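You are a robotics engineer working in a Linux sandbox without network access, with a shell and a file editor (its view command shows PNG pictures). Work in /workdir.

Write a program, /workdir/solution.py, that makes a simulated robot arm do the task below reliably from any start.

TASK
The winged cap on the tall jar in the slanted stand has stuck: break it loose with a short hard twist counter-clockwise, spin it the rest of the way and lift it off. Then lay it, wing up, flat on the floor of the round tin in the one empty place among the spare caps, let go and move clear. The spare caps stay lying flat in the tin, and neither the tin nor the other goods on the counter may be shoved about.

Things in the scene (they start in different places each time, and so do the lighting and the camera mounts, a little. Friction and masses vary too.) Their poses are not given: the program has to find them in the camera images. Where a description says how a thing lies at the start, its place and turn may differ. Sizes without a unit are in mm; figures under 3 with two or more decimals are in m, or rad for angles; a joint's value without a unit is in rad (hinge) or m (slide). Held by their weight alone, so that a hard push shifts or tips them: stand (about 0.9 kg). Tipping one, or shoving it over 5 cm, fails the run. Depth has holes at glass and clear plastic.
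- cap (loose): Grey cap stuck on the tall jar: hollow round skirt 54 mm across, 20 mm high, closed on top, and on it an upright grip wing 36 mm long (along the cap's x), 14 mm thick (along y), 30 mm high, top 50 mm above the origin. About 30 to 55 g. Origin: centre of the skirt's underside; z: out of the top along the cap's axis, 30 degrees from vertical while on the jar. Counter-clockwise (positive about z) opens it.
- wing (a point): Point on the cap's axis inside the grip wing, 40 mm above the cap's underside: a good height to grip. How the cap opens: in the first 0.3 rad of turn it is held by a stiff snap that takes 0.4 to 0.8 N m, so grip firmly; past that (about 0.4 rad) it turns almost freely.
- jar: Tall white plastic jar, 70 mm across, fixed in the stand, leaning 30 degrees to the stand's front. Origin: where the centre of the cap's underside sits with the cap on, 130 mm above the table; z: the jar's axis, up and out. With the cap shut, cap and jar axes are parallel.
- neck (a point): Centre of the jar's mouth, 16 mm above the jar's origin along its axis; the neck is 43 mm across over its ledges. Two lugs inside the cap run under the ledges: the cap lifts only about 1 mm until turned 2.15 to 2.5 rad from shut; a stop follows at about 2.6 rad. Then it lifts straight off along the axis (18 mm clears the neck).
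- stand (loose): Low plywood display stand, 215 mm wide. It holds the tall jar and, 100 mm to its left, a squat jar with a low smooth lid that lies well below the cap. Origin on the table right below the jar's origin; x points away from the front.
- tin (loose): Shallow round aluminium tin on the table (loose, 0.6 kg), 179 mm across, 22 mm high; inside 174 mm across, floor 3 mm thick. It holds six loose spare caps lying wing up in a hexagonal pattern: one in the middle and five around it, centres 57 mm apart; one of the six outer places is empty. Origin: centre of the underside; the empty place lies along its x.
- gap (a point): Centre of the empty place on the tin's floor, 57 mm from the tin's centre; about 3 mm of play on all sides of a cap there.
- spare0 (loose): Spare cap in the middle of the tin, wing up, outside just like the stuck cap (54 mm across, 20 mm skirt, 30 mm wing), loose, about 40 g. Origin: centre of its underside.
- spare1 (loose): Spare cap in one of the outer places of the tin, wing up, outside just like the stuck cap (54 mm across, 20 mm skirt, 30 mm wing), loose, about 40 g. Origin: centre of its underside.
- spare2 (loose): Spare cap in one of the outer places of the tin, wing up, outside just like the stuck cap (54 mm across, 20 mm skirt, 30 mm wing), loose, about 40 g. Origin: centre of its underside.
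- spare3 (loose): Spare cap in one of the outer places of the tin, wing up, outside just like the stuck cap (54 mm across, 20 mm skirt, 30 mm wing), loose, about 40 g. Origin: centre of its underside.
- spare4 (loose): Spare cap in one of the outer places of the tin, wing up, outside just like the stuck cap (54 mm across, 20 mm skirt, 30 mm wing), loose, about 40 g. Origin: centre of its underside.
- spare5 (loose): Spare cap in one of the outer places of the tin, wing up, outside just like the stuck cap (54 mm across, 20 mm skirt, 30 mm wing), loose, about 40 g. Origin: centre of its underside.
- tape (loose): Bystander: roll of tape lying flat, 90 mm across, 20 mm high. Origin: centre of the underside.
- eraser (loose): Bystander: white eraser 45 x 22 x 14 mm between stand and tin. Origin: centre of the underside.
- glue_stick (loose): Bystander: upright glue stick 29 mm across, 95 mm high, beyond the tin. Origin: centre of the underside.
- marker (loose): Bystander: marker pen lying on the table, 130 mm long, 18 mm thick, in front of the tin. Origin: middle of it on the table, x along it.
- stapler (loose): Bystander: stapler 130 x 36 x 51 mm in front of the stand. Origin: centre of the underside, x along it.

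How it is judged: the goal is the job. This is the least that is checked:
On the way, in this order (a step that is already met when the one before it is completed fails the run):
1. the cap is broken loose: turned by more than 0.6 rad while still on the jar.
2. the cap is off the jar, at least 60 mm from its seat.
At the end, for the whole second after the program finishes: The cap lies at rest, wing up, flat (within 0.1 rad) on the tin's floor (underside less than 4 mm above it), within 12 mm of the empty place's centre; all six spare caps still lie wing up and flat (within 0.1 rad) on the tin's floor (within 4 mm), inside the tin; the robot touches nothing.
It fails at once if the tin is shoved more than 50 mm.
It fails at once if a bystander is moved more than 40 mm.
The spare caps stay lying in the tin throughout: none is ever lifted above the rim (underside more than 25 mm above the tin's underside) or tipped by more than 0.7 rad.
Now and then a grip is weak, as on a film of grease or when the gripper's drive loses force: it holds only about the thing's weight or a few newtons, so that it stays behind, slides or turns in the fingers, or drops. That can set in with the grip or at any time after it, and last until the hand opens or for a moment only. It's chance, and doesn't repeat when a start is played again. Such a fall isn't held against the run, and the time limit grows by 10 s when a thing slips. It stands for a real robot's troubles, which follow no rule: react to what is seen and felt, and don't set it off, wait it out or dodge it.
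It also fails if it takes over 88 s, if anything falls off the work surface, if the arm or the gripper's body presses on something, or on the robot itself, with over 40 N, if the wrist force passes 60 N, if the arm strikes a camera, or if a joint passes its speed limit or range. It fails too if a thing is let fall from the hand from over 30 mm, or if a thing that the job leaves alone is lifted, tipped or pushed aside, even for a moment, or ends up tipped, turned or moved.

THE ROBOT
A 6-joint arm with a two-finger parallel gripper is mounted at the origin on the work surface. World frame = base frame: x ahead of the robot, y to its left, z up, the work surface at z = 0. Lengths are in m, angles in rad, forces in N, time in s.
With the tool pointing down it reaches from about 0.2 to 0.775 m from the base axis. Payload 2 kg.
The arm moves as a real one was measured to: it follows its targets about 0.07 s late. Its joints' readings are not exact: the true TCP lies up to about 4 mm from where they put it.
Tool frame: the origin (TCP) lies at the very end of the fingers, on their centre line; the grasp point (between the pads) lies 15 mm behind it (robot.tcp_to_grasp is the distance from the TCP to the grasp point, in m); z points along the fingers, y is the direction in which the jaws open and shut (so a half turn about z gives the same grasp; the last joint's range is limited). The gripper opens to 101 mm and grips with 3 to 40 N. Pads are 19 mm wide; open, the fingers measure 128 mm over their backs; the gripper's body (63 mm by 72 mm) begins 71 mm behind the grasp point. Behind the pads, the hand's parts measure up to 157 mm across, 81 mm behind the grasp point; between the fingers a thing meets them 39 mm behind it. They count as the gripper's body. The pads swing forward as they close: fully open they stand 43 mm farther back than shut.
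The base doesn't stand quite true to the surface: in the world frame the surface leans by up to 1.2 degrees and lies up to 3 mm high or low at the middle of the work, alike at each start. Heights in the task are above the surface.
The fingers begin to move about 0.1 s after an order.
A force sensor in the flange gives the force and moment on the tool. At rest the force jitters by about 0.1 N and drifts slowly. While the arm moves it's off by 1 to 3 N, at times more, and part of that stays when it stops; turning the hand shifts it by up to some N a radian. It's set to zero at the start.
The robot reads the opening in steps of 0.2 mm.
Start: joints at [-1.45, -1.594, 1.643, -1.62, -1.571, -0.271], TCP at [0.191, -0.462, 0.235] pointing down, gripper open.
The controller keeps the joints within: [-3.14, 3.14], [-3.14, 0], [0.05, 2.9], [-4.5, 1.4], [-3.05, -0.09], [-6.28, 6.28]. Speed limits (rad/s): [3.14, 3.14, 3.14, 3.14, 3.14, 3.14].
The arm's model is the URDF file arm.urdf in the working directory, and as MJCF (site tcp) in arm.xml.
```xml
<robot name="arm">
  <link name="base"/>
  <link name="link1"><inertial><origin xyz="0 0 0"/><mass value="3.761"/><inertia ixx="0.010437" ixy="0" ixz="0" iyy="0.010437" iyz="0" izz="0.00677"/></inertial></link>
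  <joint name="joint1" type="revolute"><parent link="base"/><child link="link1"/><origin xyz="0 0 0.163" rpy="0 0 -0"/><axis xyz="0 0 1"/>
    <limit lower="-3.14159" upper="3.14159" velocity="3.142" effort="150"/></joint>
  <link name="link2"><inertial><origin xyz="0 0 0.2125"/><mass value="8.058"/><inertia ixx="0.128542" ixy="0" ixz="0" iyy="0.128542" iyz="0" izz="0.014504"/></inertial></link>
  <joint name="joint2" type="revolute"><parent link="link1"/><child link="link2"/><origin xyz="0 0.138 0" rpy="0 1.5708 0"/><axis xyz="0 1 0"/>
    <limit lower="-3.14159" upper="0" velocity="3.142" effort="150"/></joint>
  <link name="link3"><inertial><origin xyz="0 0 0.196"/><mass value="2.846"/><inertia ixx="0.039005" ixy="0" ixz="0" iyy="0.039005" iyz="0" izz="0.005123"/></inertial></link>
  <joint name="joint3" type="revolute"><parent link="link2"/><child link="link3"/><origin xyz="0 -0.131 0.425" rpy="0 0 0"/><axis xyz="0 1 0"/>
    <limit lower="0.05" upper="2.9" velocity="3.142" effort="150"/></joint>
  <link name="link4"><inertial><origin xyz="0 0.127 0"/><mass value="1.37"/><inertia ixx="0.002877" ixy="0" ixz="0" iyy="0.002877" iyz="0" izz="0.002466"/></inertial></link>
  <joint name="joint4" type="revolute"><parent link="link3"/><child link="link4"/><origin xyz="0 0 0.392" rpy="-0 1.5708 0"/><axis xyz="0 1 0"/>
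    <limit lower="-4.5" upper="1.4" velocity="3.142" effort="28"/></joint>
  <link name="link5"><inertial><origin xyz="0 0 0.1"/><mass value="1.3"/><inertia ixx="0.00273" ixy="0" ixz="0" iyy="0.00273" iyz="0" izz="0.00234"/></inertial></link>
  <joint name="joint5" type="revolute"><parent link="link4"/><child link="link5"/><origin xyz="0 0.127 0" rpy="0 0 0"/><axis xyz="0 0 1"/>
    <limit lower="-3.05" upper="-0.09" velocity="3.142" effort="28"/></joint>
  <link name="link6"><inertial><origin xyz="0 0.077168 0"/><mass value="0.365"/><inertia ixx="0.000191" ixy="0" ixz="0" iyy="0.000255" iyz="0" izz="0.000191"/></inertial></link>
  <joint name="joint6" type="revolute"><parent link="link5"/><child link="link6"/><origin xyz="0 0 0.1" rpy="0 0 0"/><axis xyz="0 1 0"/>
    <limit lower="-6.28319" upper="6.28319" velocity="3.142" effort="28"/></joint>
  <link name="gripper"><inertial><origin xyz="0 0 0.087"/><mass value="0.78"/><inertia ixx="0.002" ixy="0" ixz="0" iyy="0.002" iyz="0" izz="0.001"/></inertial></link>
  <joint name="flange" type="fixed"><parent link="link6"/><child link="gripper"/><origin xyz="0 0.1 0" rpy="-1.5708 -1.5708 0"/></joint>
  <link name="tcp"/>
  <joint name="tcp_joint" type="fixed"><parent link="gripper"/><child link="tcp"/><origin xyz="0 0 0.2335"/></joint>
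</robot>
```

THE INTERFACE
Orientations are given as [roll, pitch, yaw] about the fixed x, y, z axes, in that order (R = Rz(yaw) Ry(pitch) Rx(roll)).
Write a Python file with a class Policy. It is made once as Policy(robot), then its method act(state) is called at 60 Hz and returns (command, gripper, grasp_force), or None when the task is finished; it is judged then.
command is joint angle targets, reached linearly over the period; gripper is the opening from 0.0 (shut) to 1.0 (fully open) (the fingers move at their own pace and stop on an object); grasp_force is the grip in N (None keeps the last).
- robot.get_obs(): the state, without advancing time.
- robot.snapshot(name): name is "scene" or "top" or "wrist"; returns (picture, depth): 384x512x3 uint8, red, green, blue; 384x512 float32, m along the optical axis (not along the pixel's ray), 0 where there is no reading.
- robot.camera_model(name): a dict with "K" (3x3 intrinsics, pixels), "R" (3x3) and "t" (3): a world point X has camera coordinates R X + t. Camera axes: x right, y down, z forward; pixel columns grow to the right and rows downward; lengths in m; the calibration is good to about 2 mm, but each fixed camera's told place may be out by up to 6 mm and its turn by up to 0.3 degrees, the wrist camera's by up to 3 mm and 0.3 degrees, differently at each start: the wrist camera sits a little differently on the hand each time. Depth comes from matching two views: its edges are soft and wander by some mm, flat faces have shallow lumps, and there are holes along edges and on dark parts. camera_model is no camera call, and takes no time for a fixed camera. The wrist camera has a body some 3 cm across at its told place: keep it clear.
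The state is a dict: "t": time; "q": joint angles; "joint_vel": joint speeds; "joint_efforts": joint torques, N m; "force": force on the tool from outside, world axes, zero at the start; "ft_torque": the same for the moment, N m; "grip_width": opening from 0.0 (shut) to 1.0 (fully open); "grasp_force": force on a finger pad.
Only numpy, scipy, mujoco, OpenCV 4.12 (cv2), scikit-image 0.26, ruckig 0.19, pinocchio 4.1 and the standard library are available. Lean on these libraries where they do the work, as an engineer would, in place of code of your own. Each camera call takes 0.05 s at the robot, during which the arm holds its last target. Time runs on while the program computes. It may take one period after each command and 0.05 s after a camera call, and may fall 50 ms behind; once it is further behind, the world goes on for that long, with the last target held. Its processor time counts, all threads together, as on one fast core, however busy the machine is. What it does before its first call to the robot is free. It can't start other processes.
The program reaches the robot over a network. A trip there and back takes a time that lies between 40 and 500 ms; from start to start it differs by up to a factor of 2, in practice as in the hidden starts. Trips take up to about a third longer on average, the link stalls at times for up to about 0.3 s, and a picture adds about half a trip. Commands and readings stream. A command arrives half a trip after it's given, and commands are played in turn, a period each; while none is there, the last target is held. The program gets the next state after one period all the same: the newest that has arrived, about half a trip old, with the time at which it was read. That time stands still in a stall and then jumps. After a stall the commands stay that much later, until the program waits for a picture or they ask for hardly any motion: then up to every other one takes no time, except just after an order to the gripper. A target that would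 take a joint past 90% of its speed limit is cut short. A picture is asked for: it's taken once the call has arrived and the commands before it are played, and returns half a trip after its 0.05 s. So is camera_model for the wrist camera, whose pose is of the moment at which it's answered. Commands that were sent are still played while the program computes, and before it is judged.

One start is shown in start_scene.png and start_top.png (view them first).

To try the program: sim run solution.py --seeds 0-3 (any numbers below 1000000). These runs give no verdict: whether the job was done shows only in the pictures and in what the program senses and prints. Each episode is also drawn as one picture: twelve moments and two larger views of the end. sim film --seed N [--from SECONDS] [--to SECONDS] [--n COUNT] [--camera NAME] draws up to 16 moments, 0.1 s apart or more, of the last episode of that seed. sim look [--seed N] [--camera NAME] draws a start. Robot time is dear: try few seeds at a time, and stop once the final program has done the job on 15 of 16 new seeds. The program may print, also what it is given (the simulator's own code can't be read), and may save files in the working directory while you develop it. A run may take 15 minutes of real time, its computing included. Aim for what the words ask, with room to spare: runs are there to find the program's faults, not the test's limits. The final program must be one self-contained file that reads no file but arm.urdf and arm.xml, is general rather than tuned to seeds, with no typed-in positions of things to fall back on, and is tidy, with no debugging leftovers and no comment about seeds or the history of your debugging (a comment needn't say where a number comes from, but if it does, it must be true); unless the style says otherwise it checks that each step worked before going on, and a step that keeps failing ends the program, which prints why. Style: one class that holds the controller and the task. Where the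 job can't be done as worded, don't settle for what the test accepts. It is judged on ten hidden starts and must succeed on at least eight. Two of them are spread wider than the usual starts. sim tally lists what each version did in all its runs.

View /workdir/start_scene.png

View /workdir/start_top.png

```bash
cd /workdir; ls -la; cat arm.xml; sim --help; sim run --help; sim look --help; sim film --help; nproc
```

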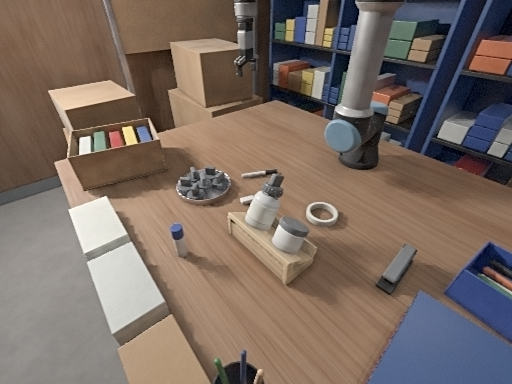

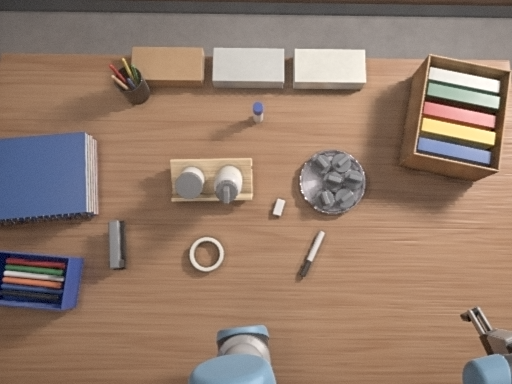

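```text
total 564
drwxr-xr-x  3 agent agent   4096 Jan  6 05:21 .
drwxr-xr-x 23 root  root    4096 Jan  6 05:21 ..
-rw-r--r--  1 agent agent   2854 Jan  1  1970 arm.urdf
-rw-r--r--  1 agent agent   1909 Jan  1  1970 arm.xml
drwxr-xr-x  2 agent agent   4096 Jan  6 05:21 pics
-rw-r--r--  1 agent agent 288243 Jan  1  1970 start_scene.png
-rw-r--r--  1 agent agent 263083 Jan  1  1970 start_top.png
<mujoco model="arm">
  <compiler angle="radian" eulerseq="XYZ"/>
  <worldbody>
    <body name="link1" pos="0 0 0.163" euler="0 0 -0">
      <joint name="joint1" axis="0 0 1" range="-3.14159 3.14159" armature="2.91"/>
      <inertial pos="0 0 0" mass="3.761" fullinertia="0.010437 0.010437 0.00677 0 0 0"/>
      <body name="link2" pos="0 0.138 0" euler="0 1.5708 0">
        <joint name="joint2" axis="0 1 0" range="-3.14159 0" armature="2.91"/>
        <inertial pos="0 0 0.2125" mass="8.058" fullinertia="0.128542 0.128542 0.014504 0 0 0"/>
        <body name="link3" pos="0 -0.131 0.425" euler="0 0 0">
          <joint name="joint3" axis="0 1 0" range="0.05 2.9" armature="2.58"/>
          <inertial pos="0 0 0.196" mass="2.846" fullinertia="0.039005 0.039005 0.005123 0 0 0"/>
          <body name="link4" pos="0 0 0.392" euler="-0 1.5708 0">
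            <joint name="joint4" axis="0 1 0" range="-4.5 1.4" armature="0.302"/>
            <inertial pos="0 0.127 0" mass="1.37" fullinertia="0.002877 0.002877 0.002466 0 0 0"/>
            <body name="link5" pos="0 0.127 0" euler="0 0 0">
              <joint name="joint5" axis="0 0 1" range="-3.05 -0.09" armature="0.297"/>
              <inertial pos="0 0 0.1" mass="1.3" fullinertia="0.00273 0.00273 0.00234 0 0 0"/>
              <body name="link6" pos="0 0 0.1" euler="0 0 0">
                <joint name="joint6" axis="0 1 0" range="-6.28319 6.28319" armature="0.292"/>
                <inertial pos="0 0.077168 0" mass="0.365" fullinertia="0.000191 0.000255 0.000191 0 0 0"/>
                <body name="gripper" pos="0 0.1 0" euler="-1.5708 -1.5708 0">
                  <inertial pos="0 0 0.087" mass="0.78" diaginertia="0.002 0.002 0.001"/>
                  <site name="tcp" pos="0 0 0.2335"/>
                </body>
              </body>
            </body>
          </body>
        </body>
      </body>
    </body>
  </worldbody>
</mujoco>usage: sim [-h] {run,look,film,tally} ...

positional arguments:
  {run,look,film,tally}

options:
  -h, --help            show this help message and exit
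usage: sim run [-h] [--seeds SEEDS] [--film] program

positional arguments:
  program

options:
  -h, --help     show this help message and exit
  --seeds SEEDS
  --film
usage: sim look [-h] [--seed SEED] [--camera CAMERA]

options:
  -h, --help       show this help message and exit
  --seed SEED
  --camera CAMERA
usage: sim film [-h] [--seed SEED] [--from START] [--to STOP] [--n N]
                [--camera CAMERA]

options:
  -h, --help       show this help message and exit
  --seed SEED
  --from START
  --to STOP
  --n N
  --camera CAMERA
4
```

```bash
cd /workdir; mkdir -p dev d; cat > dev/probe0.py <<'E'
import numpy as np, pickle, time, os
class Policy:
    def __init__(s, robot):
        s.r=robot; s.n=0
    def act(s, st):
        if s.n==0:
            print(st, [a for a in dir(s.r) if not a.startswith('_')], s.r.tcp_to_grasp)
            D={}
            for c in ['top','scene','wrist']:
                D[c]=(s.r.snapshot(c), s.r.camera_model(c)); print(c, D[c][1], s.r.get_obs()['t'])
            D['st']=st
            i=0
            while os.path.exists(f'/workdir/d/p0_{i}.pkl'): i+=1
            pickle.dump(D,open(f'/workdir/d/p0_{i}.pkl','wb'))
        s.n+=1
        if s.n>10: return None
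        return st['q'],1.0,None
E
sim run dev/probe0.py --seeds 0-5; ls d pics; python -c "import matplotlib" 
```

```text
seed 0: ran (2.11 s)
  peaks (forces smoothed over 0.04 s; joint_speed as a share of its limit): {'wrist_N': 0.04, 'joint_speed': 0.0}
  printed:
    {'t': 0.0, 'q': array([-1.45032 , -1.593912,  1.643448, -1.620288, -1.5708  , -0.271356]), 'joint_vel': array([ 7.03105780e-04, -3.32200815e-04, -1.31178922e-03, -4.30453215e-04,
           -8.91018782e-04, -6.75257900e-05]), 'joint_efforts': array([ 3.41979886e-01, -2.24243757e+01, -2.24546024e+01, -2.36983745e+00,
            1.21103135e-03,  1.92872007e-03]), 'force': array([0., 0., 0.]), 'ft_torque': array([-4.13250330e-05, -5.81456416e-04,  3.51729033e-04]), 'grasp_force': 0.0, 'grip_width': 0.999404761904762} ['IKError', 'camera_model', 'get_obs', 'snapshot', 'tcp_to_grasp'] 0.015
    top {'K': array([[451.61493656,   0.        , 260.62858464],
           [  0.        , 451.61493656, 186.53527385],
           [  0.        ,   0.        ,   1.        ]]), 'R': array([[ 0.01088987, -0.9997645 ,  0.01877112],
           [-0.98276585, -0.01416526, -0.18431123],
           [ 0.18453372, -0.01644049, -0.98268867]]), 't': array([-0.02192244,  0.54364676,  1.17405825])} 0.1333
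    scene {'K': array([[258.79461073,   0.        , 253.90094493],
           [  0.        , 258.79461073, 190.44591231],
           [  0.        ,   0.        ,   1.        ]]), 'R': array([[-0.75430474,  0.65651027, -0.00431565],
           [ 0.39396775,  0.44737566, -0.80289752],
           [-0.52517975, -0.60732963, -0.59610146]]), 't': array([ 0.40790687, -0.10944579,  1.05771792])} 0.2667
    wrist {'K': array([[391.03709947,   0.        , 253.38644796],
           [  0.        , 391.03709947, 193.82194509],
           [  0.        ,   0.        ,   1.        ]]), 'R': array([[-0.92424931, -0.3817848 ,  0.00189364],
           [-0.34812002,  0.84476729,  0.40642427],
           [-0.15676629,  0.37497813, -0.91368251]]), 't': array([-0.00574415,  0.37390292,  0.61455165])} 0.55
seed 1: ran (2.35 s)
  peaks (forces smoothed over 0.04 s; joint_speed as a share of its limit): {'wrist_N': 0.05, 'joint_speed': 0.0}
  printed:
    {'t': 0.0, 'q': array([-1.450296, -1.593888,  1.6434  , -1.620324, -1.570788, -0.271284]), 'joint_vel': array([-2.00578005e-04,  3.04833229e-04, -1.11904905e-03,  5.90378134e-05,
            1.62365111e-03,  1.07271562e-03]), 'joint_efforts': array([ 3.43021055e-01, -2.24306717e+01, -2.24522261e+01, -2.36912443e+00,
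            6.51659822e-03,  4.47930002e-03]), 'force': array([0., 0., 0.]), 'ft_torque': array([0.00673941, 0.00449268, 0.00253948]), 'grasp_force': 0.0, 'grip_width': 0.999404761904762} ['IKError', 'camera_model', 'get_obs', 'snapshot', 'tcp_to_grasp'] 0.015
    top {'K': array([[451.61493656,   0.        , 260.62858464],
           [  0.        , 451.61493656, 186.53527385],
           [  0.        ,   0.        ,   1.        ]]), 'R': array([[ 0.0141075 , -0.9988859 ,  0.04503269],
           [-0.9816633 , -0.02239857, -0.18930259],
           [ 0.19010035, -0.04153636, -0.98088561]]), 't': array([-0.03472577,  0.54592496,  1.15299364])} 0.1667
    scene {'K': array([[258.79461073,   0.        , 253.90094493],
           [  0.        , 258.79461073, 190.44591231],
           [  0.        ,   0.        ,   1.        ]]), 'R': array([[-0.79116591,  0.61094209, -0.02839488],
           [ 0.39054553,  0.4689348 , -0.7921959 ],
           [-0.47067047, -0.63784788, -0.60960593]]), 't': array([ 0.44850704, -0.1247908 ,  1.03441192])} 0.3833
    wrist {'K': array([[391.03709947,   0.        , 253.38644796],
           [  0.        , 391.03709947, 193.82194509],
           [  0.        ,   0.        ,   1.        ]]), 'R': array([[-0.92424938, -0.38178462,  0.00189367],
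           [-0.34811984,  0.84476733,  0.40642433],
           [-0.15676627,  0.37497821, -0.91368248]]), 't': array([-0.00574666,  0.37390261,  0.61455168])} 0.7583
seed 2: ran (2.17 s)
  peaks (forces smoothed over 0.04 s; joint_speed as a share of its limit): {'wrist_N': 0.05, 'joint_speed': 0.0}
  printed:
    {'t': 0.0, 'q': array([-1.45026 , -1.593888,  1.643424, -1.620288, -1.570824, -0.27126 ]), 'joint_vel': array([-0.00036354, -0.00051107,  0.00082789,  0.00058492,  0.00099045,
           -0.00102842]), 'joint_efforts': array([ 3.41997134e-01, -2.24349039e+01, -2.24547900e+01, -2.36993316e+00,
            1.64668957e-03, -3.45029084e-03]), 'force': array([0., 0., 0.]), 'ft_torque': array([-0.00010346,  0.00097909,  0.00073832]), 'grasp_force': 0.0, 'grip_width': 0.999404761904762} ['IKError', 'camera_model', 'get_obs', 'snapshot', 'tcp_to_grasp'] 0.015
    top {'K': array([[451.61493656,   0.        , 260.62858464],
           [  0.        , 451.61493656, 186.53527385],
           [  0.        ,   0.        ,   1.        ]]), 'R': array([[ 2.31193131e-03, -9.99915876e-01, -1.27630564e-02],
           [-9.82808591e-01,  8.42306632e-05, -1.84627369e-01],
           [ 1.84612912e-01,  1.29704873e-02, -9.82725719e-01]]), 't': array([0.01186826, 0.53812302, 1.15812835])} 0.1417
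    scene {'K': array([[258.79461073,   0.        , 253.90094493],
           [  0.        , 258.79461073, 190.44591231],
           [  0.        ,   0.        ,   1.        ]]), 'R': array([[-0.79784155,  0.60284517,  0.00515453],
           [ 0.35012513,  0.4703031 , -0.81007863],
           [-0.49077618, -0.64450965, -0.5862986 ]]), 't': array([ 0.42728927, -0.08299663,  1.03682334])} 0.325
    wrist {'K': array([[391.03709947,   0.        , 253.38644796],
           [  0.        , 391.03709947, 193.82194509],
           [  0.        ,   0.        ,   1.        ]]), 'R': array([[-0.92424935, -0.38178469,  0.00189371],
           [-0.34811986,  0.84476726,  0.40642445],
           [-0.15676637,  0.3749783 , -0.91368243]]), 't': array([-0.00575483,  0.37390239,  0.61455435])} 0.6
seed 3: ran (2.12 s)
  peaks (forces smoothed over 0.04 s; joint_speed as a share of its limit): {'wrist_N': 0.05, 'joint_speed': 0.0}
  printed:
    {'t': 0.0, 'q': array([-1.450284, -1.593888,  1.6434  , -1.6203  , -1.570752, -0.271296]), 'joint_vel': array([-5.78750967e-04,  7.27401433e-04,  1.39888166e-04,  8.45054731e-04,
           -5.95434790e-05, -7.21540509e-04]), 'joint_efforts': array([ 3.37978644e-01, -2.24420144e+01, -2.24558717e+01, -2.36454663e+00,
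            3.91234981e-03, -6.80312256e-04]), 'force': array([0., 0., 0.]), 'ft_torque': array([-0.00530556,  0.000831  ,  0.00404456]), 'grasp_force': 0.0, 'grip_width': 0.999404761904762} ['IKError', 'camera_model', 'get_obs', 'snapshot', 'tcp_to_grasp'] 0.015
    top {'K': array([[451.61493656,   0.        , 260.62858464],
           [  0.        , 451.61493656, 186.53527385],
           [  0.        ,   0.        ,   1.        ]]), 'R': array([[ 0.01479914, -0.99979364,  0.01391647],
           [-0.98945856, -0.01664854, -0.14385612],
           [ 0.14405812, -0.01164083, -0.98950076]]), 't': array([-0.02889228,  0.52300327,  1.2076301 ])} 0.1333
    scene {'K': array([[258.79461073,   0.        , 253.90094493],
           [  0.        , 258.79461073, 190.44591231],
           [  0.        ,   0.        ,   1.        ]]), 'R': array([[-0.79428977,  0.60736113, -0.01470436],
           [ 0.35045611,  0.43827773, -0.82770354],
           [-0.49627036, -0.66258969, -0.56097293]]), 't': array([ 0.44646914, -0.06470458,  1.04483751])} 0.3
    wrist {'K': array([[391.03709947,   0.        , 253.38644796],
           [  0.        , 391.03709947, 193.82194509],
           [  0.        ,   0.        ,   1.        ]]), 'R': array([[-0.9242493 , -0.38178482,  0.00189366],
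           [-0.34812001,  0.84476724,  0.40642438],
           [-0.15676636,  0.37497823, -0.91368246]]), 't': array([-0.00574761,  0.37390235,  0.61455126])} 0.5583
seed 4: ran (2.06 s)
  peaks (forces smoothed over 0.04 s; joint_speed as a share of its limit): {'wrist_N': 0.05, 'joint_speed': 0.0}
  printed:
    {'t': 0.0, 'q': array([-1.450284, -1.593888,  1.643412, -1.620276, -1.570788, -0.271308]), 'joint_vel': array([-9.31950886e-05,  3.83919930e-04, -3.74826465e-04, -4.69888834e-04,
           -4.04537998e-04,  2.43326310e-04]), 'joint_efforts': array([ 3.41159813e-01, -2.24386291e+01, -2.24558932e+01, -2.36802917e+00,
           -2.64713204e-03, -2.61913897e-03]), 'force': array([0., 0., 0.]), 'ft_torque': array([ 0.00094117, -0.00176029,  0.00823731]), 'grasp_force': 0.0, 'grip_width': 0.999404761904762} ['IKError', 'camera_model', 'get_obs', 'snapshot', 'tcp_to_grasp'] 0.015
    top {'K': array([[451.61493656,   0.        , 260.62858464],
           [  0.        , 451.61493656, 186.53527385],
           [  0.        ,   0.        ,   1.        ]]), 'R': array([[-0.02695456, -0.99955256,  0.01296638],
           [-0.98244456,  0.02409346, -0.18499241],
           [ 0.18459723, -0.01772514, -0.98265441]]), 't': array([-0.0106481 ,  0.56125216,  1.17661192])} 0.1333
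    scene {'K': array([[258.79461073,   0.        , 253.90094493],
           [  0.        , 258.79461073, 190.44591231],
           [  0.        ,   0.        ,   1.        ]]), 'R': array([[-0.75028519,  0.6610749 ,  0.00721879],
           [ 0.3510746 ,  0.40765599, -0.84294912],
           [-0.56019529, -0.62991791, -0.53794485]]), 't': array([ 0.39500486, -0.0523468 ,  1.0792287 ])} 0.2917
    wrist {'K': array([[391.03709947,   0.        , 253.38644796],
           [  0.        , 391.03709947, 193.82194509],
           [  0.        ,   0.        ,   1.        ]]), 'R': array([[-0.92424942, -0.38178453,  0.0018936 ],
           [-0.34811977,  0.84476735,  0.40642435],
           [-0.15676618,  0.37497827, -0.91368247]]), 't': array([-0.00574478,  0.37390274,  0.61455145])} 0.5167
seed 5: ran (2.36 s)
  peaks (forces smoothed over 0.04 s; joint_speed as a share of its limit): {'wrist_N': 0.05, 'joint_speed': 0.0}
  printed:
    {'t': 0.0, 'q': array([-1.450284, -1.593912,  1.643412, -1.620336, -1.570776, -0.271344]), 'joint_vel': array([ 4.04725224e-04,  1.45363872e-03, -6.40225564e-04, -1.05293939e-03,
            6.01371941e-04, -8.80725759e-05]), 'joint_efforts': array([ 3.41634726e-01, -2.24474288e+01, -2.24607022e+01, -2.36581623e+00,
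           -3.93576394e-03,  2.24349811e-03]), 'force': array([0., 0., 0.]), 'ft_torque': array([-0.00792751, -0.00278819, -0.00067633]), 'grasp_force': 0.0, 'grip_width': 0.999404761904762} ['IKError', 'camera_model', 'get_obs', 'snapshot', 'tcp_to_grasp'] 0.015
    top {'K': array([[451.61493656,   0.        , 260.62858464],
           [  0.        , 451.61493656, 186.53527385],
           [  0.        ,   0.        ,   1.        ]]), 'R': array([[-0.00687049, -0.99969567,  0.02369295],
           [-0.98446393,  0.00260483, -0.1755676 ],
           [ 0.17545245, -0.0245311 , -0.98418223]]), 't': array([-0.02277632,  0.53863036,  1.19144544])} 0.1667
    scene {'K': array([[258.79461073,   0.        , 253.90094493],
           [  0.        , 258.79461073, 190.44591231],
           [  0.        ,   0.        ,   1.        ]]), 'R': array([[-0.78069613,  0.62481084, -0.01117884],
           [ 0.35692366,  0.43114679, -0.82868447],
           [-0.51295132, -0.65094075, -0.5596044 ]]), 't': array([ 0.44525081, -0.07156544,  1.06310288])} 0.4
    wrist {'K': array([[391.03709947,   0.        , 253.38644796],
           [  0.        , 391.03709947, 193.82194509],
           [  0.        ,   0.        ,   1.        ]]), 'R': array([[-0.92424938, -0.38178462,  0.00189367],
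           [-0.34811984,  0.84476733,  0.40642433],
           [-0.15676627,  0.37497821, -0.91368248]]), 't': array([-0.0057534 ,  0.37390256,  0.61455409])} 0.7667
seed 0 drawn, picture: /workdir/pics/film_6_0.png
seed 1 drawn, picture: /workdir/pics/film_6_1.png
seed 2 drawn, picture: /workdir/pics/film_6_2.png
seed 3 drawn, picture: /workdir/pics/film_6_3.png
seed 4 drawn, picture: /workdir/pics/film_6_4.png
seed 5 drawn, picture: /workdir/pics/film_6_5.png
6 run
d:
p0_0.pkl
p0_1.pkl
p0_2.pkl
p0_3.pkl
p0_4.pkl
p0_5.pkl

pics:
film_6_0.png
film_6_1.png
film_6_2.png
film_6_3.png
film_6_4.png
film_6_5.png
Traceback (most recent call last):
  File "<string>", line 1, in <module>
    import matplotlib
ModuleNotFoundError: No module named 'matplotlib'
```

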